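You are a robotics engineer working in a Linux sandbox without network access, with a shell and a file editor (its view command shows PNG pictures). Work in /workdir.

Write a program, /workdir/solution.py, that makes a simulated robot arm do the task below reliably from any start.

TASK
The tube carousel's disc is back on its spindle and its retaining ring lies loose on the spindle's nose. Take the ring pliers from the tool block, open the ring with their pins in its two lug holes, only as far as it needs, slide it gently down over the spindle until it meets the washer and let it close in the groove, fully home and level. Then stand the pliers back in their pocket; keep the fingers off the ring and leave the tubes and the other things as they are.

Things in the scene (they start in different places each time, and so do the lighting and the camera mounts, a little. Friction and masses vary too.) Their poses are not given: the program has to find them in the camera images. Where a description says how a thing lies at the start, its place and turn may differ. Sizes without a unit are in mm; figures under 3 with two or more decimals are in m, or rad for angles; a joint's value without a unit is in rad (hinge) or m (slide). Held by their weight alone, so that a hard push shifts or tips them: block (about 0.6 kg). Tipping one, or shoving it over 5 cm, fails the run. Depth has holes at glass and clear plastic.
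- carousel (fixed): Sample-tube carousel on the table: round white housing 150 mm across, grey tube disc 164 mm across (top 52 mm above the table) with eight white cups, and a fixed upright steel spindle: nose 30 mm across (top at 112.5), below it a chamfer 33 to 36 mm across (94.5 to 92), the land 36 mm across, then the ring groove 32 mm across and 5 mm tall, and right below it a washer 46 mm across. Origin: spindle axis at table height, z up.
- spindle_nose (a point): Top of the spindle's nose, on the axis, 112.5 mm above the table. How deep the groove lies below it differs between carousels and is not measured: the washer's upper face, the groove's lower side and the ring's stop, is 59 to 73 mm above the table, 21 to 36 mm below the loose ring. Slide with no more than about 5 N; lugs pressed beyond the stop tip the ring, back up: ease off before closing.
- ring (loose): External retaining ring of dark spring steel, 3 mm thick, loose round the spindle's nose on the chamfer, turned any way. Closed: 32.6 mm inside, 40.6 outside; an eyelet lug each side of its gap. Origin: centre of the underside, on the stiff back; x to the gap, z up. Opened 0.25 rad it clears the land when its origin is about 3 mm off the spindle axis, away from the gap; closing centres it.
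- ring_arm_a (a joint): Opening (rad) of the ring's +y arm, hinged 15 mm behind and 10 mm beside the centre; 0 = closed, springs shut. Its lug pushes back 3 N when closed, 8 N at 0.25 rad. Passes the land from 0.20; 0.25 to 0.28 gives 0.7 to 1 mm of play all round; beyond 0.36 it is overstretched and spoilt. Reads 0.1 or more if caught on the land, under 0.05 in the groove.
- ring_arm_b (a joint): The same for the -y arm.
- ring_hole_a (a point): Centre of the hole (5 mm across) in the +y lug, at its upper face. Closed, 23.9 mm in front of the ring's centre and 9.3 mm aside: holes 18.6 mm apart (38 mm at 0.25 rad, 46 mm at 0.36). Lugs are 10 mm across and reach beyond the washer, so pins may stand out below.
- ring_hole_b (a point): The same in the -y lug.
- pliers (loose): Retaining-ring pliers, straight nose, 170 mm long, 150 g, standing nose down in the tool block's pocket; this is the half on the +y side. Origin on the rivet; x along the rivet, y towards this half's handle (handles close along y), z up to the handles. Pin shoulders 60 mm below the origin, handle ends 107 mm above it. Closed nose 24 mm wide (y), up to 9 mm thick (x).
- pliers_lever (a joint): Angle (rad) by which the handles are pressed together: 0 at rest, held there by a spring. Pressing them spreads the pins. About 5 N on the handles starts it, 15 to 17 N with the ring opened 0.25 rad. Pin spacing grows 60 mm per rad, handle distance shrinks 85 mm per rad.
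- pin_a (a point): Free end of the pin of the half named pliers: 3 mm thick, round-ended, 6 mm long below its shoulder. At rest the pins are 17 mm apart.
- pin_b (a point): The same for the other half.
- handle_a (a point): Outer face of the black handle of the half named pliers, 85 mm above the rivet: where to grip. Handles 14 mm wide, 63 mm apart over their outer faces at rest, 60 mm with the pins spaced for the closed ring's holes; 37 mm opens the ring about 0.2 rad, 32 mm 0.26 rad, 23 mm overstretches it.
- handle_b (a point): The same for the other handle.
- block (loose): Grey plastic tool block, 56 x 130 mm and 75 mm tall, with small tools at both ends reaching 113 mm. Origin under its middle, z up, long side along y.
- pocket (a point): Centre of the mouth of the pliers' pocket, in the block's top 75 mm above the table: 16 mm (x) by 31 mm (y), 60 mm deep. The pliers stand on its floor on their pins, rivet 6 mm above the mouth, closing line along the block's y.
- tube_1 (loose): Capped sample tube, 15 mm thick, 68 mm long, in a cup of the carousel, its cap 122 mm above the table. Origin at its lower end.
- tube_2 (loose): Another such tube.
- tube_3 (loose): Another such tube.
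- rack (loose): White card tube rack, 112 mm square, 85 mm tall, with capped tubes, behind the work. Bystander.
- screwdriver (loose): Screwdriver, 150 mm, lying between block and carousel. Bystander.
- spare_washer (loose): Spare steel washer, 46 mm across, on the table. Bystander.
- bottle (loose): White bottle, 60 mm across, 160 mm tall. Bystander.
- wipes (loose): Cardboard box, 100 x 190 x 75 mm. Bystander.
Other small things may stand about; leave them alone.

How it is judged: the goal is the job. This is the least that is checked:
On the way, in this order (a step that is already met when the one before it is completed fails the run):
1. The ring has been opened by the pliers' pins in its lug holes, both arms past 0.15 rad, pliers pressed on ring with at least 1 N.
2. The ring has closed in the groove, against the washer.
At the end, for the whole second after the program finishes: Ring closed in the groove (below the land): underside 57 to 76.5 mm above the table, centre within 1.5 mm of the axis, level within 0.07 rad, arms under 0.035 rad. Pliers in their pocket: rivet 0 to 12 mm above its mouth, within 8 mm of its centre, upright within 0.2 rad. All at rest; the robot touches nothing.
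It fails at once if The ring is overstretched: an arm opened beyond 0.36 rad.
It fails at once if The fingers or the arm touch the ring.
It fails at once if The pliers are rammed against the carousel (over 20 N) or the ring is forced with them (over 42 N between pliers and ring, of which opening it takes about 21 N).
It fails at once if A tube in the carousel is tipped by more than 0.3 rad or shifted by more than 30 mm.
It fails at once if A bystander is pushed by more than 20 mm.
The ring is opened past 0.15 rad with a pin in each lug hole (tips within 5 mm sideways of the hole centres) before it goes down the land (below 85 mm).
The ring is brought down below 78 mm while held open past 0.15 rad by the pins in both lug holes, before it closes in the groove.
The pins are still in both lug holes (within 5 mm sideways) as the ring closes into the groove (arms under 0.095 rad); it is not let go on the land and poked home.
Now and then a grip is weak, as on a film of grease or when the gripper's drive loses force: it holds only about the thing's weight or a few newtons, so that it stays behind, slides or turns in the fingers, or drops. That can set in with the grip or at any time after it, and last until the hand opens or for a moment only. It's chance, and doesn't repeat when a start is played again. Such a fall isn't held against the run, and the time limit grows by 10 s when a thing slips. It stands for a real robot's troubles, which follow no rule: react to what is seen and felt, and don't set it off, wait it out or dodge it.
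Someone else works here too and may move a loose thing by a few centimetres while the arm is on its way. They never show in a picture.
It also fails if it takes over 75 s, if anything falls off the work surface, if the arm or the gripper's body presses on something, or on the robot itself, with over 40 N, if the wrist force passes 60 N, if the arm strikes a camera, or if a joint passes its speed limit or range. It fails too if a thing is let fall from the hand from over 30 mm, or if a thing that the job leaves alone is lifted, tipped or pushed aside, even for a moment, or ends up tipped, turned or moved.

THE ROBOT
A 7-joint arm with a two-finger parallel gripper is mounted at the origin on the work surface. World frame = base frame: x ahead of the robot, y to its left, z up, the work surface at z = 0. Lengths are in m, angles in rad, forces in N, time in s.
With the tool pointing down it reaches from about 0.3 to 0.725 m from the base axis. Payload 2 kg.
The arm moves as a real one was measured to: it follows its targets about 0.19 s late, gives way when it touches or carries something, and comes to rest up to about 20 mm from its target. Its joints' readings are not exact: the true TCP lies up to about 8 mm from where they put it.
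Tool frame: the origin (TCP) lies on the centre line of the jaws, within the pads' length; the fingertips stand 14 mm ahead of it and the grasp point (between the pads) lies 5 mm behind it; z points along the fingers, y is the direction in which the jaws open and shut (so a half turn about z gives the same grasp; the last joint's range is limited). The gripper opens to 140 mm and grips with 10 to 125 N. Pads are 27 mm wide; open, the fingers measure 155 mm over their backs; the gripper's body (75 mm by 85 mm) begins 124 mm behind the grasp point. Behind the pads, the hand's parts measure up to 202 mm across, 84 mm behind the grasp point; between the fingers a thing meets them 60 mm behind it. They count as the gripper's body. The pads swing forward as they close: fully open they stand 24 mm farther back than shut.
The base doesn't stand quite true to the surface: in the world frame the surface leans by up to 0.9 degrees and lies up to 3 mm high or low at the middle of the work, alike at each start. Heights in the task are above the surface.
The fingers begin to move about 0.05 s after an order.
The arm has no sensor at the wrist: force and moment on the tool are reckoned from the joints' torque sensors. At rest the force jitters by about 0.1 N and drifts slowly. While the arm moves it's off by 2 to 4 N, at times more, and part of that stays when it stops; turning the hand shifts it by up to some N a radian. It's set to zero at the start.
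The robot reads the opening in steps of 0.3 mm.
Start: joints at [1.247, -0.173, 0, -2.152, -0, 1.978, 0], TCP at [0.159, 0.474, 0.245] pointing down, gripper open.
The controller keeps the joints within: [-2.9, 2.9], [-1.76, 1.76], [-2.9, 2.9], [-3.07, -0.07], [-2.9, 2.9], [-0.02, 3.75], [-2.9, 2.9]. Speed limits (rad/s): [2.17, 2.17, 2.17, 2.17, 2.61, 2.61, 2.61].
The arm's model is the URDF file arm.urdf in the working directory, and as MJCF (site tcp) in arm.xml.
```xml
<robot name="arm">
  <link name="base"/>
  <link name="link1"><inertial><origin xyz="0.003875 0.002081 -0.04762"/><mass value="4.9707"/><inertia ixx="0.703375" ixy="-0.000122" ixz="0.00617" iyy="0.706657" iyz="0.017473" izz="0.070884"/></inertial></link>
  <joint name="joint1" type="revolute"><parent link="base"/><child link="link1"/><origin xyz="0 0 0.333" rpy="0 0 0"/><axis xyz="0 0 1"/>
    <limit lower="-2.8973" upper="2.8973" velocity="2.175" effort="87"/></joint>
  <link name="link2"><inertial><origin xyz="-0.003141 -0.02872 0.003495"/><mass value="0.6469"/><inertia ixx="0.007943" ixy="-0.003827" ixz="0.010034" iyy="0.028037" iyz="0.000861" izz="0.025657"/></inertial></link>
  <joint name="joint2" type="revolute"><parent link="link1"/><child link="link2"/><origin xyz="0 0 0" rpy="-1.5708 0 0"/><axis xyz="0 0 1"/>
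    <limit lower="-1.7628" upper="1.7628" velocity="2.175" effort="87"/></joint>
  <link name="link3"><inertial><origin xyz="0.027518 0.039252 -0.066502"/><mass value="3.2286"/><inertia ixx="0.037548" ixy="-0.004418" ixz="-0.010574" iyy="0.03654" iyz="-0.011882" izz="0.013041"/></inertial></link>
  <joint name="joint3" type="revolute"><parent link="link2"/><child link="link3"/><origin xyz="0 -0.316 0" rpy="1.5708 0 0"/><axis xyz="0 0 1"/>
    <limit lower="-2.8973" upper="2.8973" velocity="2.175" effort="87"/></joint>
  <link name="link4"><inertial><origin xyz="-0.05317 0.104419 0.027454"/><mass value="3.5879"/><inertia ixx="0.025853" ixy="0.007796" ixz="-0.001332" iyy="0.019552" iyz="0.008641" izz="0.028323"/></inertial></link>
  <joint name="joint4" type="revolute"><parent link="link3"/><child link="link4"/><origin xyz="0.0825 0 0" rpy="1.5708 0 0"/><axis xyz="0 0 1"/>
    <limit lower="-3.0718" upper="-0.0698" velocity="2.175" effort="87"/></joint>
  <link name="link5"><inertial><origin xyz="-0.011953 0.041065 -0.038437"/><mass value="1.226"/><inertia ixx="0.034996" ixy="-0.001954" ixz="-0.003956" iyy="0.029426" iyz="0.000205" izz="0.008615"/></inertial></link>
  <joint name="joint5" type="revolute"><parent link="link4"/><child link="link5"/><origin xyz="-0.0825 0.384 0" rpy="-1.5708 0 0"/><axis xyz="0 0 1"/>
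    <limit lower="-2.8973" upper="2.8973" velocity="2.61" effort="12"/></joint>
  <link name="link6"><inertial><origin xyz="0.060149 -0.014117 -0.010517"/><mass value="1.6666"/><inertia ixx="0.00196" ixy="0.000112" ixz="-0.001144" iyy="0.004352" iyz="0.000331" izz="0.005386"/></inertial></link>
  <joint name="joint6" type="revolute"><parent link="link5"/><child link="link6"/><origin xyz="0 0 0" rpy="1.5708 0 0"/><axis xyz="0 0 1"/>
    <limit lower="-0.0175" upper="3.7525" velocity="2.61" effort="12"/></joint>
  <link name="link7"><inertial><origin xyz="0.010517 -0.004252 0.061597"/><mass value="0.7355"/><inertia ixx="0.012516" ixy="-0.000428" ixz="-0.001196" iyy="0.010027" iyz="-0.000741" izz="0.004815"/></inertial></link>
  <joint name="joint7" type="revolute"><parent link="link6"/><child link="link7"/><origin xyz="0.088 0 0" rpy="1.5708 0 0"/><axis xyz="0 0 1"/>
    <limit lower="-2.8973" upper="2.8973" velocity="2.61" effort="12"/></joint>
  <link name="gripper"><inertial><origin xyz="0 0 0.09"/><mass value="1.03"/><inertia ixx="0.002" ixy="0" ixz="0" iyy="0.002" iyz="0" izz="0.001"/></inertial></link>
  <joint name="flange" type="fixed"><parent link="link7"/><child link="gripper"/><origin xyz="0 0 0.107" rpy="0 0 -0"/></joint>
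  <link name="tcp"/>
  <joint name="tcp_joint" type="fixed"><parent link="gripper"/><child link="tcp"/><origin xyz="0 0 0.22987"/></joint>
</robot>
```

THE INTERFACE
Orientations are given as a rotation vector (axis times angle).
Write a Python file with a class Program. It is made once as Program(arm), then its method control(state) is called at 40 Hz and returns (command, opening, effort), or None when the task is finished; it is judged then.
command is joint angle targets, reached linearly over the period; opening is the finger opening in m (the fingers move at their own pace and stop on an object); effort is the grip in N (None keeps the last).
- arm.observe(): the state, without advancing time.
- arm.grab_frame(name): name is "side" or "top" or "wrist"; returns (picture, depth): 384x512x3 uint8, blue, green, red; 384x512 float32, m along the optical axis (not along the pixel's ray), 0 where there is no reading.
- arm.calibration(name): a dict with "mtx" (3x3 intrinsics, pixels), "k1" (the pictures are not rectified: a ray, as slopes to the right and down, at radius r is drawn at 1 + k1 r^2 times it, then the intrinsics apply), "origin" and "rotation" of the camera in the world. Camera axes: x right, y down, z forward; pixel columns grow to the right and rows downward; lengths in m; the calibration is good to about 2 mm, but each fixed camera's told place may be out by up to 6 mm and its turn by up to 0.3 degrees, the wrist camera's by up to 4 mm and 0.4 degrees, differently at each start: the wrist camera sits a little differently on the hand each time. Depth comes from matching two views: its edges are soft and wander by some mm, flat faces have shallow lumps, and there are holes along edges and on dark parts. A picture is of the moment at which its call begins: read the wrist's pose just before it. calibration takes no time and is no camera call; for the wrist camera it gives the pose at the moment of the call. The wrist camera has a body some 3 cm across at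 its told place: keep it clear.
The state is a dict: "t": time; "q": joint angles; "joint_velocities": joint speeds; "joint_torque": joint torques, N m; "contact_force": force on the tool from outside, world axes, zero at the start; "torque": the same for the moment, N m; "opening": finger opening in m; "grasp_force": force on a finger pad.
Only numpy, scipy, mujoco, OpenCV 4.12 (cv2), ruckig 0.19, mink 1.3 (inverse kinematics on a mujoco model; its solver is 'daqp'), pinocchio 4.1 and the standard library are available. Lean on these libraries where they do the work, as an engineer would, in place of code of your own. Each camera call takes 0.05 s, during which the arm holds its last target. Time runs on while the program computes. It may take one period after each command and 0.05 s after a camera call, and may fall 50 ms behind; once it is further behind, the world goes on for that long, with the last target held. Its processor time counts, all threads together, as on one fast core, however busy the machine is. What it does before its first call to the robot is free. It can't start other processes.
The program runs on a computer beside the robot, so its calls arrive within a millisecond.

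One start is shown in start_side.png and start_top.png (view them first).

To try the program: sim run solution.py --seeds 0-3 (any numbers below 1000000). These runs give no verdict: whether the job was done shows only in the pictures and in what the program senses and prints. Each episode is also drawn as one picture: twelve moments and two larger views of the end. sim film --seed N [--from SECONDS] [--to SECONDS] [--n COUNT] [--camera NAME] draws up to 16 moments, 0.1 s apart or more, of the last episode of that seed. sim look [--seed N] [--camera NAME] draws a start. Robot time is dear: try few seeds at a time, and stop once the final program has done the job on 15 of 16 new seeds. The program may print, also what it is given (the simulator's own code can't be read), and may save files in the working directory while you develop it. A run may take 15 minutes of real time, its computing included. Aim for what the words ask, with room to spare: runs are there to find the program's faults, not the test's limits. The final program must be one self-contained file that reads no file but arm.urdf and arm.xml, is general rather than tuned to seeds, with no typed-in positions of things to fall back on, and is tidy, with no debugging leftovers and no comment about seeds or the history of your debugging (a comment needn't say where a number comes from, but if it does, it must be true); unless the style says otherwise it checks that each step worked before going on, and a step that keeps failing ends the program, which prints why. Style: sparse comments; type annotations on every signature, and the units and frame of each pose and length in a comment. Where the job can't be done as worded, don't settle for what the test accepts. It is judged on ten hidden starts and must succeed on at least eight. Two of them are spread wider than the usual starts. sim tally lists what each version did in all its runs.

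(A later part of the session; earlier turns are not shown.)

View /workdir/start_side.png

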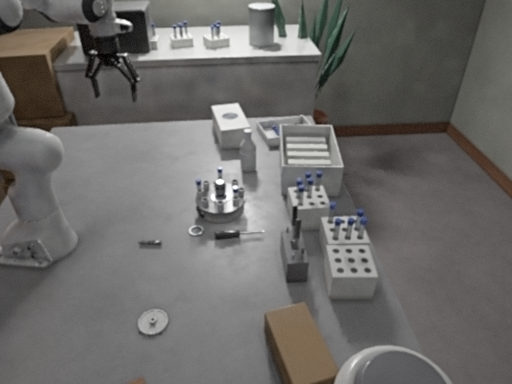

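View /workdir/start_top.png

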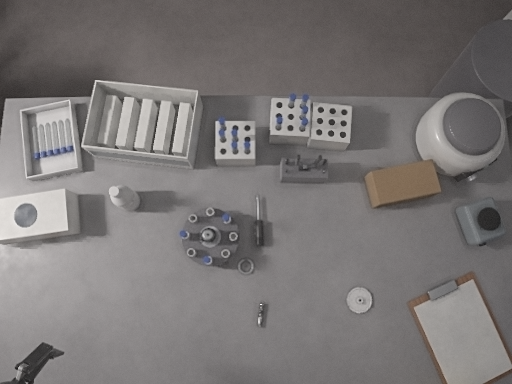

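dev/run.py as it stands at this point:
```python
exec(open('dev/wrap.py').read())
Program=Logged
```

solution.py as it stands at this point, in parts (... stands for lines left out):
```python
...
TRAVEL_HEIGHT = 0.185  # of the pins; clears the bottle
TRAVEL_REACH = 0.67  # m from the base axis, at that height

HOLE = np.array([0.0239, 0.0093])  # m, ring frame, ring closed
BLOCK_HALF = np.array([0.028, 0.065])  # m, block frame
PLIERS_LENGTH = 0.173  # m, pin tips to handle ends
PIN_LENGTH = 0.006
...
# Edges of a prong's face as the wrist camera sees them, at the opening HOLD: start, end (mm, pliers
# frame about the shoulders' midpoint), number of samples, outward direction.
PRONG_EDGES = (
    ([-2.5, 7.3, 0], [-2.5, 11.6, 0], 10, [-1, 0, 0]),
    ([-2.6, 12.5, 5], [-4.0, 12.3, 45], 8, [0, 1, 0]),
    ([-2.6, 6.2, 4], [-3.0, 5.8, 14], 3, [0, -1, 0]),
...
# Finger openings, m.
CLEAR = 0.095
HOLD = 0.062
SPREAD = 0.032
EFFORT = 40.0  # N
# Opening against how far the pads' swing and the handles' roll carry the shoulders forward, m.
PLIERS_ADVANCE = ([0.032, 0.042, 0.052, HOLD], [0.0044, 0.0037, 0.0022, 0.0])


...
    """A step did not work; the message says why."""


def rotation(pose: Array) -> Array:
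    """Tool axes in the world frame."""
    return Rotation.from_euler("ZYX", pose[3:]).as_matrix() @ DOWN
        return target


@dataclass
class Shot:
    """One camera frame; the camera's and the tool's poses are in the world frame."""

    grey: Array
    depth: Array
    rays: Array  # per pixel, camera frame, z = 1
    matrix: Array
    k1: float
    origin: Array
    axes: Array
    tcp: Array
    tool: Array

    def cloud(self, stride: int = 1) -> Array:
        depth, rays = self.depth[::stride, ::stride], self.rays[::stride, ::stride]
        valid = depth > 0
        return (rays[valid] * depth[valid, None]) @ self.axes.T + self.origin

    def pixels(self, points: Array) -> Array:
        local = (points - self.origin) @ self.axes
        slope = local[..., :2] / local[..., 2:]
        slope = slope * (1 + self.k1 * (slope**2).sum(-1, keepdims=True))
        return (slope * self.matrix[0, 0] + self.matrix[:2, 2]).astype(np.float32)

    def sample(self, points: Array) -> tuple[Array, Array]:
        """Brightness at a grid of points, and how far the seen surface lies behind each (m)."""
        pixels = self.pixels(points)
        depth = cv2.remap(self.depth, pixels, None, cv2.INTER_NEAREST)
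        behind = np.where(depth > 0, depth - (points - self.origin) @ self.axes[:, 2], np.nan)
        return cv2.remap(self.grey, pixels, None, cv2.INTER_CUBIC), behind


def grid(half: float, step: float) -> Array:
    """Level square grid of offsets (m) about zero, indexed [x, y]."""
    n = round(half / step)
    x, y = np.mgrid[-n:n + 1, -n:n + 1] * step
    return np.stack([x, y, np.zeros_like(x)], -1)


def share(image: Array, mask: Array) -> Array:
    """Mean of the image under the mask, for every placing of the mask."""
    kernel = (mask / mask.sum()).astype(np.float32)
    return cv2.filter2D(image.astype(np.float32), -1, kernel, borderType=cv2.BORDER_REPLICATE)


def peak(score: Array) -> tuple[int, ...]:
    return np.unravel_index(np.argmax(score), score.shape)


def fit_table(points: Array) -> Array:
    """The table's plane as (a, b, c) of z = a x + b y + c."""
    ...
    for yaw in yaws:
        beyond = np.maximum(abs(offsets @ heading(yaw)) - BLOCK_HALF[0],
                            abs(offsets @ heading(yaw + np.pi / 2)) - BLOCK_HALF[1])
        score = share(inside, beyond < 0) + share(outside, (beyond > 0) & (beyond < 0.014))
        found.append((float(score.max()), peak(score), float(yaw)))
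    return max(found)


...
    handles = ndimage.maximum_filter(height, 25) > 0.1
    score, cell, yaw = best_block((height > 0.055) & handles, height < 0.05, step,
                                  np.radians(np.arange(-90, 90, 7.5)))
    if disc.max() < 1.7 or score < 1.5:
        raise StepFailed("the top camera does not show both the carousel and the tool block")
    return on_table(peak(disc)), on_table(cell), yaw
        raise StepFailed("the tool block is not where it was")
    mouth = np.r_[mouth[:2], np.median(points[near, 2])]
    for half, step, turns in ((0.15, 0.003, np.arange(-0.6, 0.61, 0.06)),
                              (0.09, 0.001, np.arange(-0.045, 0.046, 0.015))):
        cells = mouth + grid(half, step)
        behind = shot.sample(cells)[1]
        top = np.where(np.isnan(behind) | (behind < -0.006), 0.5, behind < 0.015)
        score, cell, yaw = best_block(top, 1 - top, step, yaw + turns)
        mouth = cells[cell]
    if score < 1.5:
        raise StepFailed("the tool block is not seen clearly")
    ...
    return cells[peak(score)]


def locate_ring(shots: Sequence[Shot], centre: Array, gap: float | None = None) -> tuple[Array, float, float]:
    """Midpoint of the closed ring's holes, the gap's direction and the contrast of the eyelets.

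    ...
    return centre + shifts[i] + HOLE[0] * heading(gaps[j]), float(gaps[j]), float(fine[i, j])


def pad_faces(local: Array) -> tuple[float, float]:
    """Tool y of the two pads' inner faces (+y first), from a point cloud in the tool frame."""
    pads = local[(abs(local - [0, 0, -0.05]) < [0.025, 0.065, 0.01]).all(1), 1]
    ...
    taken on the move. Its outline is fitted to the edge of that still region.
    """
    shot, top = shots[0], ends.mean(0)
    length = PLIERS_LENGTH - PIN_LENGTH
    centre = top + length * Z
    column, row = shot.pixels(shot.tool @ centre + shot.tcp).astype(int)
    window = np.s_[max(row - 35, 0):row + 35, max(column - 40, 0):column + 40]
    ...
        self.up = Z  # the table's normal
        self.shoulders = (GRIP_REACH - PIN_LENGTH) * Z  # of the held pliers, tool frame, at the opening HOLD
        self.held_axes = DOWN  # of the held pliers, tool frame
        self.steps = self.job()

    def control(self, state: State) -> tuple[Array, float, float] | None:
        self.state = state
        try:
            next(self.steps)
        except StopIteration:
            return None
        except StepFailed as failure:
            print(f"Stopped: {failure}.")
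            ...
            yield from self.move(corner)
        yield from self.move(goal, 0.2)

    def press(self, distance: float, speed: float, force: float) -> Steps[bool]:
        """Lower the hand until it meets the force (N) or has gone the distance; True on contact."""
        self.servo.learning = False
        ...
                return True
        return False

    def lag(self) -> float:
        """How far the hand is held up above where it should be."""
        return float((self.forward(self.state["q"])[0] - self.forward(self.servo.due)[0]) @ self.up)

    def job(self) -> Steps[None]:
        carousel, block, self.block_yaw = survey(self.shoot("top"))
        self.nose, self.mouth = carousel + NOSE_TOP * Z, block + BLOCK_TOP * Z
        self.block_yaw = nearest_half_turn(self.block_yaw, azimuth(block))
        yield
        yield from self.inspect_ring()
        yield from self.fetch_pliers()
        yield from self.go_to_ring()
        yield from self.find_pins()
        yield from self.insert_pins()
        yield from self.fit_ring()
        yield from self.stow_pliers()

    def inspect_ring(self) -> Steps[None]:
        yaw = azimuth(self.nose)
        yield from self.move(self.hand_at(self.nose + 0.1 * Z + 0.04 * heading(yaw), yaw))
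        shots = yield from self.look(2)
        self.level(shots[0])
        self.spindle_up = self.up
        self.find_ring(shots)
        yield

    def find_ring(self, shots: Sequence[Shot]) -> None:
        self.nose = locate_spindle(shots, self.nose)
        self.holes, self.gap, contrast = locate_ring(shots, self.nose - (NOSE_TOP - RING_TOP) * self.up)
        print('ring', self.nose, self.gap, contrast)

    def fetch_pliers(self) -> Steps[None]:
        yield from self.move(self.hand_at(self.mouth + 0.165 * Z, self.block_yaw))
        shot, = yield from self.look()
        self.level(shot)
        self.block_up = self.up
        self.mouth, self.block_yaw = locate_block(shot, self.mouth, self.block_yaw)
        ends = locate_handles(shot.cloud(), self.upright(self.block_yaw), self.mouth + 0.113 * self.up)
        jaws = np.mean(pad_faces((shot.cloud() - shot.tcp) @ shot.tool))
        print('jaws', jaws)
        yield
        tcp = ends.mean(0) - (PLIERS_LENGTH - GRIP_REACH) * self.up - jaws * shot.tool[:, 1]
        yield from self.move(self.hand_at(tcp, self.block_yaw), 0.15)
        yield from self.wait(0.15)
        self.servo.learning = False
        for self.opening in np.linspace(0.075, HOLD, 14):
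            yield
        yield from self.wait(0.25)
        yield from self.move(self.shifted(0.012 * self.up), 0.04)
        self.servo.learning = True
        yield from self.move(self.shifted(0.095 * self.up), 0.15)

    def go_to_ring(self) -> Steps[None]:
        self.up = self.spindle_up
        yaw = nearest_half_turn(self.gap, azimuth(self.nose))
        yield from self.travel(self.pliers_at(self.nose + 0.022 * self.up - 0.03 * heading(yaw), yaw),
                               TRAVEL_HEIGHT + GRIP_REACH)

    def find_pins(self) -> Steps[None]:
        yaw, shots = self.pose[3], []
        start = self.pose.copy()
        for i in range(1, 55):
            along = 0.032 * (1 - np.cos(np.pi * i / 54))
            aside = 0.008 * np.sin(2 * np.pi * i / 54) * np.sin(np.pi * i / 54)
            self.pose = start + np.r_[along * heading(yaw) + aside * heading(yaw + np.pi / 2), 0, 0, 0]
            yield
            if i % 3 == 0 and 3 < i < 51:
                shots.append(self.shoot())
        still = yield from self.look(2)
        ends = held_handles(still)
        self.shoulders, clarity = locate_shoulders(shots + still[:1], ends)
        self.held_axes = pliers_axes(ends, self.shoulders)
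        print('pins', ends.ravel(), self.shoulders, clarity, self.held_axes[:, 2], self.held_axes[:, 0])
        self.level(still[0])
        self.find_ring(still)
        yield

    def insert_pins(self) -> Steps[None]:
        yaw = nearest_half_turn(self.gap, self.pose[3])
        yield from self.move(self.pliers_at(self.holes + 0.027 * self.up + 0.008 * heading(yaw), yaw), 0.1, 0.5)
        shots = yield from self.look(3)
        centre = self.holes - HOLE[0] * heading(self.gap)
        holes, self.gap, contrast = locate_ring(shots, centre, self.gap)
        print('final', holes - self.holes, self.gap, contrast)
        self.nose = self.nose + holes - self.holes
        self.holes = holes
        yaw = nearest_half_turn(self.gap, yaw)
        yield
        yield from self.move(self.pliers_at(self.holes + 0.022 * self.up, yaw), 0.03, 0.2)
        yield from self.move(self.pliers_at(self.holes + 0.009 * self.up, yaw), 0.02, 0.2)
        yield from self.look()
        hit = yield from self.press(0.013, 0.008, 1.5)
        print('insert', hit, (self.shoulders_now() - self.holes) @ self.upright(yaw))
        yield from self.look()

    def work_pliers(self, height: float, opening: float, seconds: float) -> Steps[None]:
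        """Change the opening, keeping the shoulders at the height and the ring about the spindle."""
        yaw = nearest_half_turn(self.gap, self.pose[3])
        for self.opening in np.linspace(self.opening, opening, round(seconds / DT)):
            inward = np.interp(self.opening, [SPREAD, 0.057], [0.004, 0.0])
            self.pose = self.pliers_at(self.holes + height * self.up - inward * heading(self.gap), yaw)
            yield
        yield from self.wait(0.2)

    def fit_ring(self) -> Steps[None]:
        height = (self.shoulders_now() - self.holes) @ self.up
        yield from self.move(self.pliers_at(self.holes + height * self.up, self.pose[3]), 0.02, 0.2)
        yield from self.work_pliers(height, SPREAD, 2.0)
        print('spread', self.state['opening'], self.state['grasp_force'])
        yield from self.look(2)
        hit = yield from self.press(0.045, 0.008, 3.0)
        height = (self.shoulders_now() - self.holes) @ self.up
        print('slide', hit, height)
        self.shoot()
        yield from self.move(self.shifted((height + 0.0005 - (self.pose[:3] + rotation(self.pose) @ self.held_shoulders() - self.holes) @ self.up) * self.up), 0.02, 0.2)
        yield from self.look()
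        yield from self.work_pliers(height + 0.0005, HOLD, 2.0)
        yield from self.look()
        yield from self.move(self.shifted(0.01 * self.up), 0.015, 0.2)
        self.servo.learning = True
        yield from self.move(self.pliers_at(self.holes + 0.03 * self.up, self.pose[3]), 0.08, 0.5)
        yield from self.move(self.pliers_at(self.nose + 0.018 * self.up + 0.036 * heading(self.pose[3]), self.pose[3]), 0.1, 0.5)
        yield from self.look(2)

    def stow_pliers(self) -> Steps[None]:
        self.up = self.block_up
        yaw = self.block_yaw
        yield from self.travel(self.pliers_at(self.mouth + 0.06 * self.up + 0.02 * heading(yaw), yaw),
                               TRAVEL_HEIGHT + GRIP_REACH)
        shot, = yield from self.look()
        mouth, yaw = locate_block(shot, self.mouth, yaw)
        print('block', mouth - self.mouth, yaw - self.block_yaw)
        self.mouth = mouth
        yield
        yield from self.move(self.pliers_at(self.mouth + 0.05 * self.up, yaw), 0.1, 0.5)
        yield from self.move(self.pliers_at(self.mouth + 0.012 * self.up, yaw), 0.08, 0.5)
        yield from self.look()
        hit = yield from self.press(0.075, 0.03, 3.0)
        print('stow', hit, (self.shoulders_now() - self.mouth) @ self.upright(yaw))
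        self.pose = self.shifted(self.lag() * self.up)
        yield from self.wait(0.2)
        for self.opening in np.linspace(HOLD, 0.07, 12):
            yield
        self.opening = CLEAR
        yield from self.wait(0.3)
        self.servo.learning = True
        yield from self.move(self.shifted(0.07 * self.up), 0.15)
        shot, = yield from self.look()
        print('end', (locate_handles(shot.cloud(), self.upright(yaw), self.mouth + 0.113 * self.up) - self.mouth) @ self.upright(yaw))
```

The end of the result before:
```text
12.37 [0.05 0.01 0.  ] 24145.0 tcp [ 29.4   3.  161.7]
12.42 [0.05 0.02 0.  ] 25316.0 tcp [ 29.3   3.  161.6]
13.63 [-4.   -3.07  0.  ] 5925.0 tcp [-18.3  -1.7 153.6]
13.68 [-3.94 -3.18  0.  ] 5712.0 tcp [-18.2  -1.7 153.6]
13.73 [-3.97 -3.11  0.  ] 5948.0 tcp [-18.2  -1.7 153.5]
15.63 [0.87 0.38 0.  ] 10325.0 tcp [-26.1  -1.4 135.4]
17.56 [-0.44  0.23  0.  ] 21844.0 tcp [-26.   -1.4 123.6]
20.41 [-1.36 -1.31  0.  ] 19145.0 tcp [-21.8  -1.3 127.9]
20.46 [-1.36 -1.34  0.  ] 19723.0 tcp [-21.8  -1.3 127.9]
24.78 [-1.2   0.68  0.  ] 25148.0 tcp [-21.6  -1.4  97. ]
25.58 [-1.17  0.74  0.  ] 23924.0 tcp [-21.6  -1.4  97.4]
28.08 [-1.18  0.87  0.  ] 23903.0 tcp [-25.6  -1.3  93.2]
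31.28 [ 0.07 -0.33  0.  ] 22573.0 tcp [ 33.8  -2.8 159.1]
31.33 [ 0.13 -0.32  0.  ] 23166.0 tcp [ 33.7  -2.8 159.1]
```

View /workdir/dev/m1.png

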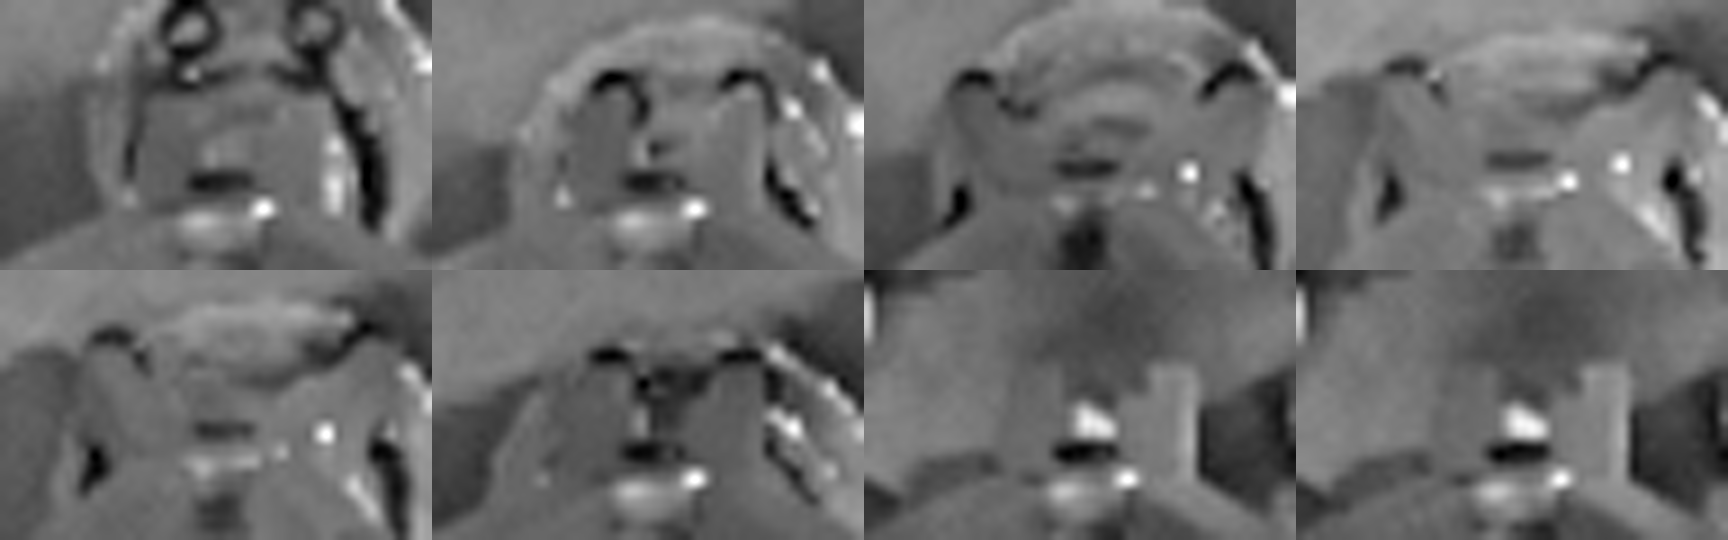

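```bash
cd /workdir; python - <<'E'
s=open('solution.py').read()
s=s.replace("([-2.5, 7.3, 0], [-2.5, 11.6, 0]","([-2.1, 7.3, 0], [-2.1, 11.6, 0]").replace("SPREAD = 0.032","SPREAD = 0.0305").replace("([0.032, 0.042","([SPREAD, 0.042")
s=s.replace("    length = PLIERS_LENGTH - PIN_LENGTH\n","    length = PLIERS_LENGTH - PIN_LENGTH - 0.0017  # depth pictures round the handle ends off\n")
s=s.replace("(beyond < 0.014))\n","(beyond < 0.014))\n        score = ndimage.gaussian_filter(score, 1.5)\n")
s=s.replace("score < 1.5","score < 1.4")
s=s.replace("(0.09, 0.001, np.arange(-0.045, 0.046, 0.015))","(0.09, 0.001, np.arange(-0.045, 0.046, 0.015))")
s=s.replace('''def rotation(''','''class GripFailed(StepFailed):
    """The pliers have slipped in the fingers, or the fingers have lost their force."""


class PliersLost(StepFailed):
    """The pliers have left the fingers."""


def rotation(''',1)

# ring with a free opening angle
a=s.index('def locate_ring'); b=s.index('def pad_faces')
s=s[:a]+'''@dataclass
class Ring:
    """The ring as seen: midpoint of its holes' mouths, direction of its gap, opening of each arm."""

    holes: Array
    gap: float
    angle: float
    contrast: float

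    @staticmethod
    def hole(angle: float) -> complex:
        """The +y hole about the spindle's axis (m, x to the gap); opening shifts the ring backwards."""
        return complex(-0.015, 0.010) + complex(0.0389, -0.0007) * np.exp(1j * angle) - 0.0105 * angle

    def centre(self) -> Array:
        return self.holes - self.hole(self.angle).real * heading(self.gap)


def locate_ring(shots: Sequence[Shot], centre: Array, gap: float, span: float,
                angles: Sequence[float] = (0.0,)) -> Ring:
    """Match the two dark eyelets, with the gap within span of the given direction.

    centre is the point of the spindle's axis level with the ring's upper face.
    """
    step, half = 0.00025, 0.038
    greys, behinds = zip(*(shot.sample(centre + grid(half, step)) for shot in shots))
    picture = np.log(np.clip(greys, 5, None)).mean(0)
    level = np.where(np.isnan(behinds), 0.6, np.abs(behinds) < 0.012).mean(0)
    radius = np.linalg.norm(grid(0.007, step), axis=-1)
    eyelet = (radius > 0.0027) & (radius < 0.0048)
    around = (share(picture, radius < 0.002) + share(picture, (radius > 0.0055) & (radius < 0.007))) / 2
    contrast = around - share(picture, eyelet)

    def match(image: Array, shifts: Array, gaps: Array, angle: float) -> Array:
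        turns = np.exp(1j * gaps)[:, None] * [Ring.hole(angle), np.conj(Ring.hole(angle))]
        holes = (shifts[:, 0] + 1j * shifts[:, 1])[:, None, None] + turns
        cells = (np.array([holes.real, holes.imag]) + half) / step
        return ndimage.map_coordinates(image, cells, order=1).mean(-1)

    gaps, shifts = gap + np.arange(-span, span, 0.035), grid(0.0015, 0.0005).reshape(-1, 3)
    evidence = contrast + 0.5 * share(level, eyelet)
    which, _, turn = peak(np.array([match(evidence, shifts, gaps, angle) for angle in angles]))
    gaps, shifts = gaps[turn] + np.arange(-0.1, 0.101, 0.008), grid(0.002, 0.0002).reshape(-1, 3)
    fine = match(contrast, shifts, gaps, angles[which])
    i, j = peak(fine - 0.01 * (shifts**2).sum(1, keepdims=True) / 0.001**2)
    holes = centre + shifts[i] + Ring.hole(angles[which]).real * heading(gaps[j])
    return Ring(holes, float(gaps[j]), angles[which], float(fine[i, j]))


'''+s[b:]
s=s.replace("HOLE = np.array([0.0239, 0.0093])  # m, ring frame, ring closed\n","")
s=s.replace('''        try:
            next(self.steps)
''','''        self.slack = self.slack + 1 if self.holding and state["grasp_force"] < 0.2 else 0
        try:
            if self.slack > 8:
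                self.holding = False
                self.steps.throw(PliersLost("the pliers have left the fingers"))
            else:
                next(self.steps)
''')
s=s.replace('''        self.steps = self.job()''','''        self.holding = False
        self.slack = 0  # periods without force on the pads while holding
        self.steps = self.job()''')
a=s.index('    def press('); 
s=s[:a]+'''    def lag(self) -> float:
        """How far (m) the hand is held up above where it should be; about 1 N per mm."""
        return float((self.forward(self.state["q"])[0] - self.forward(self.servo.due)[0]) @ self.up)

    def press(self, distance: float, speed: float, lag: float) -> Steps[bool]:
        """Lower the hand until it stalls with the lag (m) or has gone the distance; True if it stalled."""
        self.servo.learning = False
        lags: deque[float] = deque(maxlen=int(0.0016 / speed / DT) + 2)
        free = self.state["contact_force"] @ self.up
        for _ in range(round(distance / speed / DT)):
            self.pose = self.shifted(-speed * DT * self.up)
            yield
            lags.append(self.lag())
            stalled = lags[-1] - lags[0] > 0.7 * speed * DT * (lags.maxlen - 1)
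            if lags[-1] > (lag if stalled else lag + 0.002) or self.state["contact_force"] @ self.up > free + 8:
                return True
        return False

    def ease_off(self, gap: float) -> Steps[None]:
        """Take the load off by bringing the reference to the gap (m) above the hand."""
        rise = (self.forward(self.state["q"])[0] - self.pose[:3]) @ self.up + gap
        yield from self.move(self.shifted(rise * self.up), 0.03, 0.5)

    def job(self) -> Steps[None]:
        carousel, block, yaw = survey(self.shoot("top"))
        self.nose, self.mouth = carousel + NOSE_TOP * Z, block + BLOCK_TOP * Z
        self.block_yaw = nearest_half_turn(yaw, azimuth(block))
        yield
        yield from self.inspect_ring()
        yield from self.fetch_pliers()
        yield from self.go_to_ring()
        yield from self.find_pins()
        self.find_ring((yield from self.look(2)), 0.0)
        for attempt in range(4):
            if (yield from self.insert_pins(attempt)):
                break
            yield from self.withdraw()
            yield from self.find_pins()
            self.find_ring((yield from self.look(2)), 0.0)
        else:
            raise StepFailed("the pins do not go into the lug holes")
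        depth = yield from self.fit_ring()
        yield from self.withdraw()
        yield from self.move(self.pliers_at(self.nose + 0.018 * self.up + 0.034 * heading(self.pose[3]), self.pose[3]), 0.1, 0.5)
        self.find_ring((yield from self.look(2)), depth)
        yield from self.stow_pliers()

    def inspect_ring(self) -> Steps[None]:
        yaw = azimuth(self.nose)
        yield from self.move(self.hand_at(self.nose + 0.1 * Z + 0.04 * heading(yaw), yaw))
        shots = yield from self.look(2)
        self.level(shots[0])
        self.spindle_up = self.up
        self.nose = locate_spindle(shots, self.nose)
        self.ring = locate_ring(shots, self.nose - (NOSE_TOP - RING_TOP) * self.up, 0.0, np.pi)
        print('ring', self.ring)
        yield

    def find_ring(self, shots: Sequence[Shot], depth: float) -> None:
        """Find spindle and ring again, the ring being the depth (m) below where it lay loose."""
        self.nose = locate_spindle(shots, self.nose)
        centre = self.nose - (NOSE_TOP - RING_TOP + depth) * self.up
        self.ring = locate_ring(shots, centre, self.ring.gap, 0.6, np.arange(0, 0.23, 0.02) if depth else (0.0,))
        print('ring', self.ring.centre() - centre, self.ring)

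    def fetch_pliers(self) -> Steps[None]:
        for _ in range(4):
            self.opening = CLEAR
            yield from self.move(self.hand_at(self.mouth + 0.165 * Z, self.block_yaw))
            if not (yield from self.straddle_handles()):
                continue
            self.servo.learning = False
            for self.opening in np.linspace(0.075, HOLD, 12):
                yield
            yield from self.wait(0.2)
            yield from self.move(self.shifted(0.035 * self.up), 0.06, 0.4)
            self.servo.learning = True
            shots = yield from self.look()
            print('lifted', self.state['grasp_force'], self.state['opening'])
            if self.state["grasp_force"] > 2.5 and self.state["opening"] < HOLD + 0.0015:
                ends = held_handles(shots)
                print(ends.ravel())
                if ends[:, 2].mean() < GRIP_REACH - PLIERS_LENGTH + 0.008:
                    self.holding = True
                    yield
                    yield from self.move(self.shifted(0.075 * self.up), 0.15)
                    return
            print("The pliers did not come up firmly; gripping again.")
            yield from self.set_down(0.04)
        raise StepFailed("the pliers cannot be taken from their pocket")

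    def straddle_handles(self) -> Steps[bool]:
        """Bring the open fingers round the handles; False if these have been moved meanwhile."""
        shot, = yield from self.look()
        self.level(shot)
        self.block_up = self.up
        self.mouth, self.block_yaw = locate_block(shot, self.mouth, self.block_yaw)
        points, axes = shot.cloud(), self.upright(self.block_yaw)
        ends = locate_handles(points, axes, self.mouth + (POCKET_FLOOR - BLOCK_TOP + PLIERS_LENGTH) * self.up)
        jaws = np.mean(pad_faces((points - shot.tcp) @ shot.tool)) * shot.tool[:, 1]
        grip = self.hand_at(ends.mean(0) - (PLIERS_LENGTH - GRIP_REACH) * self.up - jaws, self.block_yaw)
        yield
        for height in (0.045, 0.0):
            yield from self.move(grip + np.r_[height * self.up, 0, 0, 0], 0.15)
            yield from self.wait(0.1)
            try:
                seen = locate_handles(self.shoot().cloud(), axes, ends.mean(0))
            except StepFailed:
                return False
            print('straddle', (seen - ends).mean(0))
            if np.linalg.norm((seen - ends).mean(0)) > 0.004:
                return False
            yield
        return True

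    def set_down(self, distance: float) -> Steps[None]:
        """Lower the pliers, already in the pocket, to its floor and let go."""
        yield from self.press(distance, 0.02, 0.002)
        self.holding = False
        yield from self.ease_off(0.0)
        for self.opening in np.linspace(HOLD, 0.07, 10):
            yield
        self.opening = CLEAR
        yield from self.wait(0.25)
        self.servo.learning = True

    def go_to_ring(self) -> Steps[None]:
        self.up = self.spindle_up
        yaw = nearest_half_turn(self.ring.gap, azimuth(self.nose))
        yield from self.travel(self.pliers_at(self.nose + 0.03 * self.up - 0.03 * heading(yaw), yaw),
                               TRAVEL_HEIGHT + GRIP_REACH)

    def find_pins(self) -> Steps[None]:
        """Sweep the pliers over the spindle, whose dark and bright parts show up their nose."""
        yaw, shots = self.pose[3], []
        start = self.pliers_at(self.nose + 0.03 * self.up - 0.03 * heading(yaw), yaw)
        yield from self.move(start, 0.1, 0.5)
        for i in range(1, 55):
            along = 0.03 * (1 - np.cos(np.pi * i / 54))
            aside = 0.008 * np.sin(2 * np.pi * i / 54) * np.sin(np.pi * i / 54)
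            self.pose = start + np.r_[along * heading(yaw) + aside * heading(yaw + np.pi / 2), 0, 0, 0]
            yield
            if i % 3 == 0 and i > 3:
                shots.append(self.shoot())
        yield from self.wait(0.3)
        shots.append(self.shoot())
        self.ends = held_handles(shots[-2:])
        self.shoulders, clarity = locate_shoulders(shots, self.ends)
        self.held_axes = pliers_axes(self.ends, self.shoulders)
        print('pins', self.ends.ravel(), self.shoulders, clarity, self.held_axes[:, 2], self.held_axes[:, 0])
        self.level(shots[-1])

    def insert_pins(self, attempt: int) -> Steps[bool]:
        """Put the pins into the lug holes and take up the ring's spring; False if they missed."""
        yaw = nearest_half_turn(self.ring.gap, self.pose[3])
        yield
        yield from self.move(self.pliers_at(self.ring.holes + 0.027 * self.up + 0.008 * heading(yaw), yaw), 0.1, 0.5)
        shots = yield from self.look(2)
        ring = locate_ring(shots, self.ring.centre(), self.ring.gap, 0.14, (self.ring.angle,))
        print('final', ring.holes - self.ring.holes, ring.gap - self.ring.gap, ring.contrast)
        self.ring = ring
        yaw = nearest_half_turn(ring.gap, yaw)
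        yield
        yield from self.move(self.pliers_at(ring.holes + 0.021 * self.up, yaw), 0.03, 0.2)
        yield from self.move(self.pliers_at(ring.holes + 0.009 * self.up, yaw), 0.02, 0.2)
        hit = yield from self.press(0.0105, 0.008, 0.0015)
        yield from self.wait(0.1)
        print('insert', hit, (self.shoulders_now() - ring.holes) @ self.upright(yaw), self.lag())
        self.shoot()
        yield from self.ease_off(0.0)
        yield from self.work_pliers(0.048)
        print('bite', self.state['grasp_force'])
        if self.state["grasp_force"] > RING_FORCE:
            return True
        yield from self.work_pliers(HOLD)
        return False

    def work_pliers(self, opening: float, least_force: float = 0.0) -> Steps[bool]:
        """Open or close the ring, keeping it at its height and about the spindle.

        Stops, returning False, if the force on the pads falls under least_force (N).
        """
        def offset() -> Array:
            inward = np.interp(self.opening, [SPREAD, 0.057], [0.0038, 0.0])
            return rotation(self.pose) @ self.held_shoulders() + inward * heading(self.ring.gap)

        anchor = self.pose[:3] + offset()
        for self.opening in np.linspace(self.opening, opening, int(abs(opening - self.opening) / 0.018 / DT) + 2):
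            self.pose = np.r_[anchor - offset(), self.pose[3:]]
            yield
            if self.state["grasp_force"] < least_force:
                return False
        yield from self.wait(0.1)
        return True

    def ring_depth(self) -> float:
        """How far the shoulders are below where the ring lay loose."""
        return float((self.nose - self.shoulders_now()) @ self.up) - (NOSE_TOP - RING_TOP)

    def fit_ring(self) -> Steps[float]:
        """Open the ring, slide it to the washer and let it close; returns its depth."""
        for _ in range(3):
            yield from self.work_pliers(SPREAD)
            print('spread', self.state['opening'], self.state['grasp_force'])
            self.shoot()
            stalled = yield from self.press(0.042 - self.ring_depth(), 0.008, 0.0022)
            depth = self.ring_depth()
            print('slide', stalled, depth, self.lag())
            yield from self.ease_off(0.0003)
            self.shoot()
            if stalled and depth > 0.018 and (yield from self.work_pliers(0.048, RING_FORCE)):
                yield from self.work_pliers(HOLD)
                return depth
            print('retry slide')
        raise StepFailed("the ring does not go home")

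    def withdraw(self) -> Steps[None]:
        yield from self.move(self.shifted(0.009 * self.up), 0.02, 0.2)
        self.servo.learning = True
        yield from self.move(self.shifted((self.ring_depth() + 0.033) * self.up), 0.08, 0.5)

    def stow_pliers(self) -> Steps[None]:
        self.up, yaw = self.block_up, self.block_yaw
        yield
        yield from self.travel(self.pliers_at(self.mouth + 0.06 * self.up + 0.03 * heading(yaw), yaw),
                               TRAVEL_HEIGHT + GRIP_REACH)
        shot, = yield from self.look()
        mouth, yaw = locate_block(shot, self.mouth, yaw)
        print('block', mouth - self.mouth, yaw - self.block_yaw)
        self.mouth = mouth
        yield
        yield from self.move(self.pliers_at(self.mouth + 0.05 * self.up, yaw), 0.1, 0.5)
        yield from self.move(self.pliers_at(self.mouth + 0.012 * self.up, yaw), 0.08, 0.5)
        self.shoot()
        hit = yield from self.press(0.058, 0.035, 0.003)
        print('in', hit, self.lag())
        yield from self.set_down(0.014)
        print('stow', (self.shoulders_now() - self.mouth) @ self.upright(yaw))
        yield from self.move(self.shifted(0.06 * self.up), 0.15)
        shot, = yield from self.look()
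        print('end', ((locate_handles(shot.cloud(), self.upright(yaw), self.mouth + 0.113 * self.up) - self.mouth) @ self.upright(yaw)).ravel())
'''
s=s.replace("EFFORT = 40.0  # N","EFFORT = 40.0  # N\nRING_FORCE = 8.3  # N on a pad; between SPREAD and 48 mm the pliers' own spring gives less, with the ring more")
open('solution.py','w').write(s)
E
time sim run dev/run.py --seeds 0,1,3,4,5,6,7,8
```

```text
seed 0: ran (40.77 s, 0.29 s of it while the program computed)
  peaks (forces smoothed over 0.04 s; joint_speed as a share of its limit): {'wrist_N': 3.0, 'joint_speed': 0.39}
  printed:
    ring Ring(holes=array([0.4275, 0.2548, 0.1025]), gap=-2.9355926535897923, angle=0.0, contrast=0.5088368654251099)
    straddle [ 0.0004  0.0006 -0.0002]
    straddle [-0.0003  0.0013 -0.0007]
    lifted 4.053927606437355 0.061984
    [-0.0007  0.0296 -0.0246 -0.0015 -0.0319 -0.0256]
    pins [-0.0003  0.0294 -0.0248 -0.0014 -0.0319 -0.0255] [ 0.0011 -0.0024  0.1401] 0.2629113793373108 [-0.0115  0.0073 -0.9999] [ 0.9998 -0.0174 -0.0116]
    ring [-0.0004  0.0002  0.    ] Ring(holes=array([0.4292, 0.2524, 0.1031]), gap=-2.9255926535897916, angle=0.0, contrast=0.4871370792388916)
    final [-0.0004 -0.0001  0.    ] 0.0040000000000000036 0.4072968363761902
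    insert False [ 0.0003  0.0002 -0.001 ] 0.00038158784378504305
    bite 10.00358333287295
    spread 0.030992 13.82324850128498
    slide True 0.02501528425082712 0.002280283046818014
    ring [ 0.     -0.0004  0.    ] Ring(holes=array([0.4302, 0.2512, 0.0778]), gap=-2.887592653589791, angle=np.float64(0.0), contrast=0.43564122915267944)
    block [ 0.001  -0.002  -0.0005] 0.014999999999999458
    in False -0.0003838925846362009
    stow [ 0.0019  0.0005 -0.0537]
    end [ 0.0037 -0.0286  0.1118  0.0034  0.0261  0.112 ]
    id 410110
seed 1: ran (43.55 s, 0.2 s of it while the program computed)
  peaks (forces smoothed over 0.04 s; joint_speed as a share of its limit): {'wrist_N': 3.75, 'joint_speed': 0.55}
  printed:
    ring Ring(holes=array([ 0.424 , -0.3322,  0.0954]), gap=-1.9555926535897883, angle=0.0, contrast=0.27822157740592957)
    straddle [-0.0008  0.0006  0.    ]
    straddle [-0.0017  0.0012 -0.    ]
    lifted 4.024936738678662 0.061984
    [-0.002   0.0334 -0.0254 -0.0016 -0.0273 -0.0255]
    pins [-0.0015  0.0335 -0.0258 -0.0013 -0.028  -0.0257] [-0.0019  0.0031  0.1395] 0.5965806245803833 [ 0.003  -0.0018 -1.    ] [1.     0.0039 0.003 ]
    ring [0.0002 0.0002 0.    ] Ring(holes=array([ 0.4178, -0.3319,  0.0948]), gap=-1.9565926535897877, angle=0.0, contrast=0.22058293223381042)
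    final [0.0003 0.0004 0.    ] -0.0040000000000000036 0.300624817609787
    insert False [-0.0001  0.0002 -0.0006] 0.0008517529849903962
    bite 10.439554452896118
    spread 0.030992 14.454721348593011
    slide True 0.026489875878537752 0.0022133439329146774
    ring [0.     0.0004 0.    ] Ring(holes=array([ 0.4176, -0.3316,  0.0683]), gap=-1.958592653589787, angle=np.float64(0.0), contrast=0.42921024560928345)
    block [ 0.002 -0.001 -0.001] -0.015000000000000555
    in False -0.0004372738600960625
    stow [ 0.0007  0.0001 -0.0515]
    end [ 0.0011 -0.0283  0.1136  0.0017  0.0271  0.114 ]
    id 392558
seed 3: ran (42.53 s, 0.2 s of it while the program computed)
  peaks (forces smoothed over 0.04 s; joint_speed as a share of its limit): {'wrist_N': 3.15, 'joint_speed': 0.51}
  printed:
    ring Ring(holes=array([ 0.5088, -0.3015,  0.0972]), gap=-1.3015926535897857, angle=0.0, contrast=0.4771735370159149)
    straddle [-0.0004  0.0006  0.0001]
    straddle [-0.002   0.0019  0.0001]
    lifted 4.024976924119983 0.061984
    [-0.0019  0.0306 -0.0257 -0.001  -0.0305 -0.0263]
    pins [-0.0021  0.0306 -0.0257 -0.0018 -0.0306 -0.0261] [-0.0019 -0.0009  0.1394] 0.6333624124526978 [-0.0006  0.0054 -1.    ] [ 1.      0.0045 -0.0006]
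    ring [0.0006 0.0002 0.    ] Ring(holes=array([ 0.507 , -0.3045,  0.0975]), gap=-1.3295926535897853, angle=0.0, contrast=0.44191038608551025)
    final [0.0003 0.0005 0.    ] 0.020000000000000018 0.40771353244781494
    insert False [-0.0001  0.0002 -0.0007] 0.0006985589147060795
    bite 10.219274834259977
    spread 0.030992 14.052376812323928
    slide True 0.027275296229198394 0.0022383584160898737
    ring [-0.0004  0.0002  0.    ] Ring(holes=array([ 0.5066, -0.3046,  0.0699]), gap=-1.3075926535897846, angle=np.float64(0.0), contrast=0.5277067422866821)
    block [ 0.002   0.     -0.0004] -5.551115123125783e-16
    in False -0.0005406881665583021
    stow [ 0.0003  0.0002 -0.0527]
    end [ 0.0022 -0.0277  0.1129  0.0016  0.0261  0.1131]
    id 417004
seed 4: ran (39.72 s, 0.22 s of it while the program computed)
  peaks (forces smoothed over 0.04 s; joint_speed as a share of its limit): {'wrist_N': 3.22, 'joint_speed': 0.6}
  printed:
    ring Ring(holes=array([0.5661, 0.0725, 0.095 ]), gap=-1.1695926535897851, angle=0.0, contrast=0.2898763418197632)
    straddle [-0.0005  0.0007 -0.0002]
    straddle [-0.0002  0.0016 -0.0001]
    lifted 4.037527194013819 0.061984
    [-0.0008  0.0308 -0.0259 -0.0008 -0.0303 -0.0266]
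    pins [-0.0002  0.0306 -0.0257 -0.0013 -0.0304 -0.0265] [-0.0008 -0.0016  0.1392] 0.6251248121261597 [ 0.      0.0103 -0.9999] [ 0.9998 -0.0181 -0.0002]
    ring [0.0002 0.0002 0.    ] Ring(holes=array([0.5664, 0.0692, 0.0946]), gap=-1.1595926535897845, angle=0.0, contrast=0.28294637799263)
    final [-0.0001  0.0003  0.    ] -0.014999999999999902 0.28351646661758423
    insert False [-0.      0.0001 -0.    ] 0.0013552396201350417
    bite 11.01414228323847
    spread 0.030992 15.404417586978525
    slide True 0.021390194655928348 0.0022330924504537905
    ring [-0.0004  0.0006  0.    ] Ring(holes=array([0.5654, 0.0695, 0.0732]), gap=-1.1675926535897838, angle=np.float64(0.0), contrast=0.41793012619018555)
    block [ 0.001  -0.001  -0.0002] 0.014999999999999458
    in False -0.0004920210810807637
    stow [ 0.0006  0.0002 -0.0522]
    end [ 0.0062 -0.0292  0.1126  0.005   0.0257  0.1127]
    id 393607
seed 5: ran (41.87 s, 0.19 s of it while the program computed)
  peaks (forces smoothed over 0.04 s; joint_speed as a share of its limit): {'wrist_N': 3.31, 'joint_speed': 0.53}
  printed:
    ring Ring(holes=array([ 0.5916, -0.2494,  0.0946]), gap=-0.8625926535897838, angle=0.0, contrast=0.5218572616577148)
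    straddle [-0.0012  0.0005 -0.0003]
    straddle [-0.002   0.0012 -0.    ]
    lifted 4.036471032304689 0.061984
    [-0.0014  0.03   -0.0259 -0.0022 -0.032  -0.0257]
    pins [-0.0014  0.0301 -0.026  -0.0024 -0.0317 -0.0257] [-0.0012  0.0008  0.1394] 0.3280687928199768 [-0.0042 -0.0097 -0.9999] [ 0.9999 -0.0166 -0.0041]
    ring [-0.0002  0.0004  0.    ] Ring(holes=array([ 0.5924, -0.251 ,  0.0941]), gap=-0.8555926535897831, angle=0.0, contrast=0.5581890344619751)
    final [0.0001 0.0003 0.    ] -0.0039999999999998925 0.5708198547363281
    insert False [ 0.0004  0.0004 -0.0005] 0.0009148166118409957
    bite 10.755306598730385
    spread 0.030992 14.974577757529914
    slide True 0.03046973312557672 0.002338676806613504
    ring [-0.0002  0.0002  0.    ] Ring(holes=array([ 0.5924, -0.2516,  0.0635]), gap=-0.8765926535897823, angle=np.float64(0.0), contrast=0.5207904577255249)
    block [ 0.002  -0.001  -0.0004] -5.551115123125783e-16
    in False -0.0005349285575000022
    stow [ 0.0007  0.0003 -0.0519]
    end [ 0.0013 -0.0261  0.1133  0.001   0.0279  0.1129]
    id 402531
seed 6: ran (42.31 s, 0.26 s of it while the program computed)
  peaks (forces smoothed over 0.04 s; joint_speed as a share of its limit): {'wrist_N': 2.99, 'joint_speed': 0.38}
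  printed:
    ring Ring(holes=array([0.4483, 0.2701, 0.1042]), gap=2.804407346410231, angle=0.0, contrast=0.6063506007194519)
    straddle [ 0.0009  0.0001 -0.0002]
    straddle [-0.0003  0.0012 -0.0006]
    lifted 4.0342497755773365 0.061984
    [-0.      0.0292 -0.025  -0.0004 -0.0319 -0.0256]
    pins [-0.0005  0.0294 -0.0248 -0.0007 -0.0317 -0.0257] [-0.     -0.0034  0.14  ] 0.4768640100955963 [-0.0036  0.0133 -0.9999] [ 1.     -0.0036 -0.0037]
    ring [ 0.0002 -0.0002  0.    ] Ring(holes=array([0.4506, 0.267 , 0.1051]), gap=2.7874073464102316, angle=0.0, contrast=0.5874924659729004)
    final [-0.0007  0.0009  0.    ] 0.01200000000000001 0.45132192969322205
    insert False [-0.      0.0001 -0.0009] 0.0004933578854597875
    bite 9.83751552470494
    spread 0.030992 13.438736256211996
    slide True 0.032122797099938406 0.0026148007538340902
    ring [0.0002 0.0002 0.    ] Ring(holes=array([0.4512, 0.2666, 0.0725]), gap=2.8174073464102323, angle=np.float64(0.0), contrast=0.5862851142883301)
    block [ 0.002  -0.002   0.0002] -5.551115123125783e-16
    in False -0.0004387163568694388
    stow [ 0.0007 -0.0001 -0.0544]
    end [ 0.0121 -0.0289  0.1106  0.0136  0.0257  0.111 ]
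    id 429692
seed 7: ran (42.3 s, 0.2 s of it while the program computed)
  peaks (forces smoothed over 0.04 s; joint_speed as a share of its limit): {'wrist_N': 3.04, 'joint_speed': 0.5}
  printed:
    ring Ring(holes=array([ 0.5469, -0.2375,  0.0989]), gap=-1.5625926535897867, angle=0.0, contrast=0.4215734601020813)
    straddle [-0.0009  0.     -0.0001]
    straddle [-0.0016  0.0008 -0.0003]
    lifted 4.03004472504108 0.061984
    [-0.0005  0.0311 -0.0254 -0.0016 -0.0298 -0.0252]
    pins [-0.0006  0.0313 -0.0254 -0.001  -0.0296 -0.0254] [-0.0013  0.0013  0.1399] 0.5859478116035461 [ 0.003 -0.003 -1.   ] [ 1.     -0.0066  0.003 ]
    ring [0.0002 0.0004 0.    ] Ring(holes=array([ 0.5443, -0.2405,  0.0991]), gap=-1.5635926535897862, angle=0.0, contrast=0.4630800187587738)
    final [-0.0001  0.0008  0.    ] 0.0040000000000000036 0.5145286321640015
    insert False [-0.0002  0.0002 -0.0008] 0.0005781217432283312
    bite 10.1009808122717
    spread 0.030992 13.931455537676811
    slide True 0.0336816400442201 0.0023283047289013345
    ring [ 0.     -0.0002  0.    ] Ring(holes=array([ 0.5441, -0.2411,  0.0654]), gap=-1.5605926535897856, angle=np.float64(0.0), contrast=0.5347223877906799)
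    block [ 0.003  -0.001  -0.0003] -5.551115123125783e-16
    in False -0.0005020255305589893
    stow [ 0.0003  0.0004 -0.0535]
    end [ 0.0009 -0.0274  0.1123  0.0002  0.0268  0.1122]
    id 389389
seed 8: ran (42.96 s, 0.21 s of it while the program computed)
  peaks (forces smoothed over 0.04 s; joint_speed as a share of its limit): {'wrist_N': 3.17, 'joint_speed': 0.42}
  printed:
    ring Ring(holes=array([0.4628, 0.2333, 0.0997]), gap=-1.3175926535897857, angle=0.0, contrast=0.5767853856086731)
    straddle [-0.0006  0.0002  0.0002]
    straddle [-0.0006  0.0011  0.0004]
    lifted 4.034438816619703 0.061984
    [-0.0009  0.0321 -0.0261 -0.0007 -0.03   -0.0264]
    pins [-0.0009  0.032  -0.0259 -0.001  -0.0293 -0.0263] [-0.0002  0.      0.1392] 0.392953097820282 [-0.0042  0.0079 -1.    ] [ 1.     -0.0017 -0.0042]
    ring [0.0002 0.0006 0.    ] Ring(holes=array([0.461 , 0.2344, 0.1004]), gap=-1.3345926535897852, angle=0.0, contrast=0.6812945604324341)
    final [ 0.0001 -0.0014  0.    ] 0.030999999999999917 0.3478034734725952
    insert False [ 0.0001  0.     -0.0008] 0.0005766023529465592
    bite 10.407293736934662
    spread 0.030992 14.3689132144209
    slide True 0.031122250237491933 0.0022254664936305303
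    ring [-0.0002  0.      0.    ] Ring(holes=array([0.4617, 0.2346, 0.069 ]), gap=-1.2965926535897847, angle=np.float64(0.0), contrast=0.6028802394866943)
    block [ 0.002  -0.001  -0.0002] -5.551115123125783e-16
    in False -0.0004560733576216136
    stow [ 0.0011  0.     -0.052 ]
    end [ 0.0038 -0.028   0.1125  0.0036  0.0256  0.113 ]
    id 424520
seed 0 drawn, picture: /workdir/pics/film_17_0.png
seed 1 drawn, picture: /workdir/pics/film_17_1.png
seed 3 drawn, picture: /workdir/pics/film_17_3.png
seed 4 drawn, picture: /workdir/pics/film_17_4.png
seed 5 drawn, picture: /workdir/pics/film_17_5.png
seed 6 drawn, picture: /workdir/pics/film_17_6.png
seed 7 drawn, picture: /workdir/pics/film_17_7.png
seed 8 drawn, picture: /workdir/pics/film_17_8.png
8 run

real	2m46.803s
user	0m0.019s
sys	0m0.008s
```

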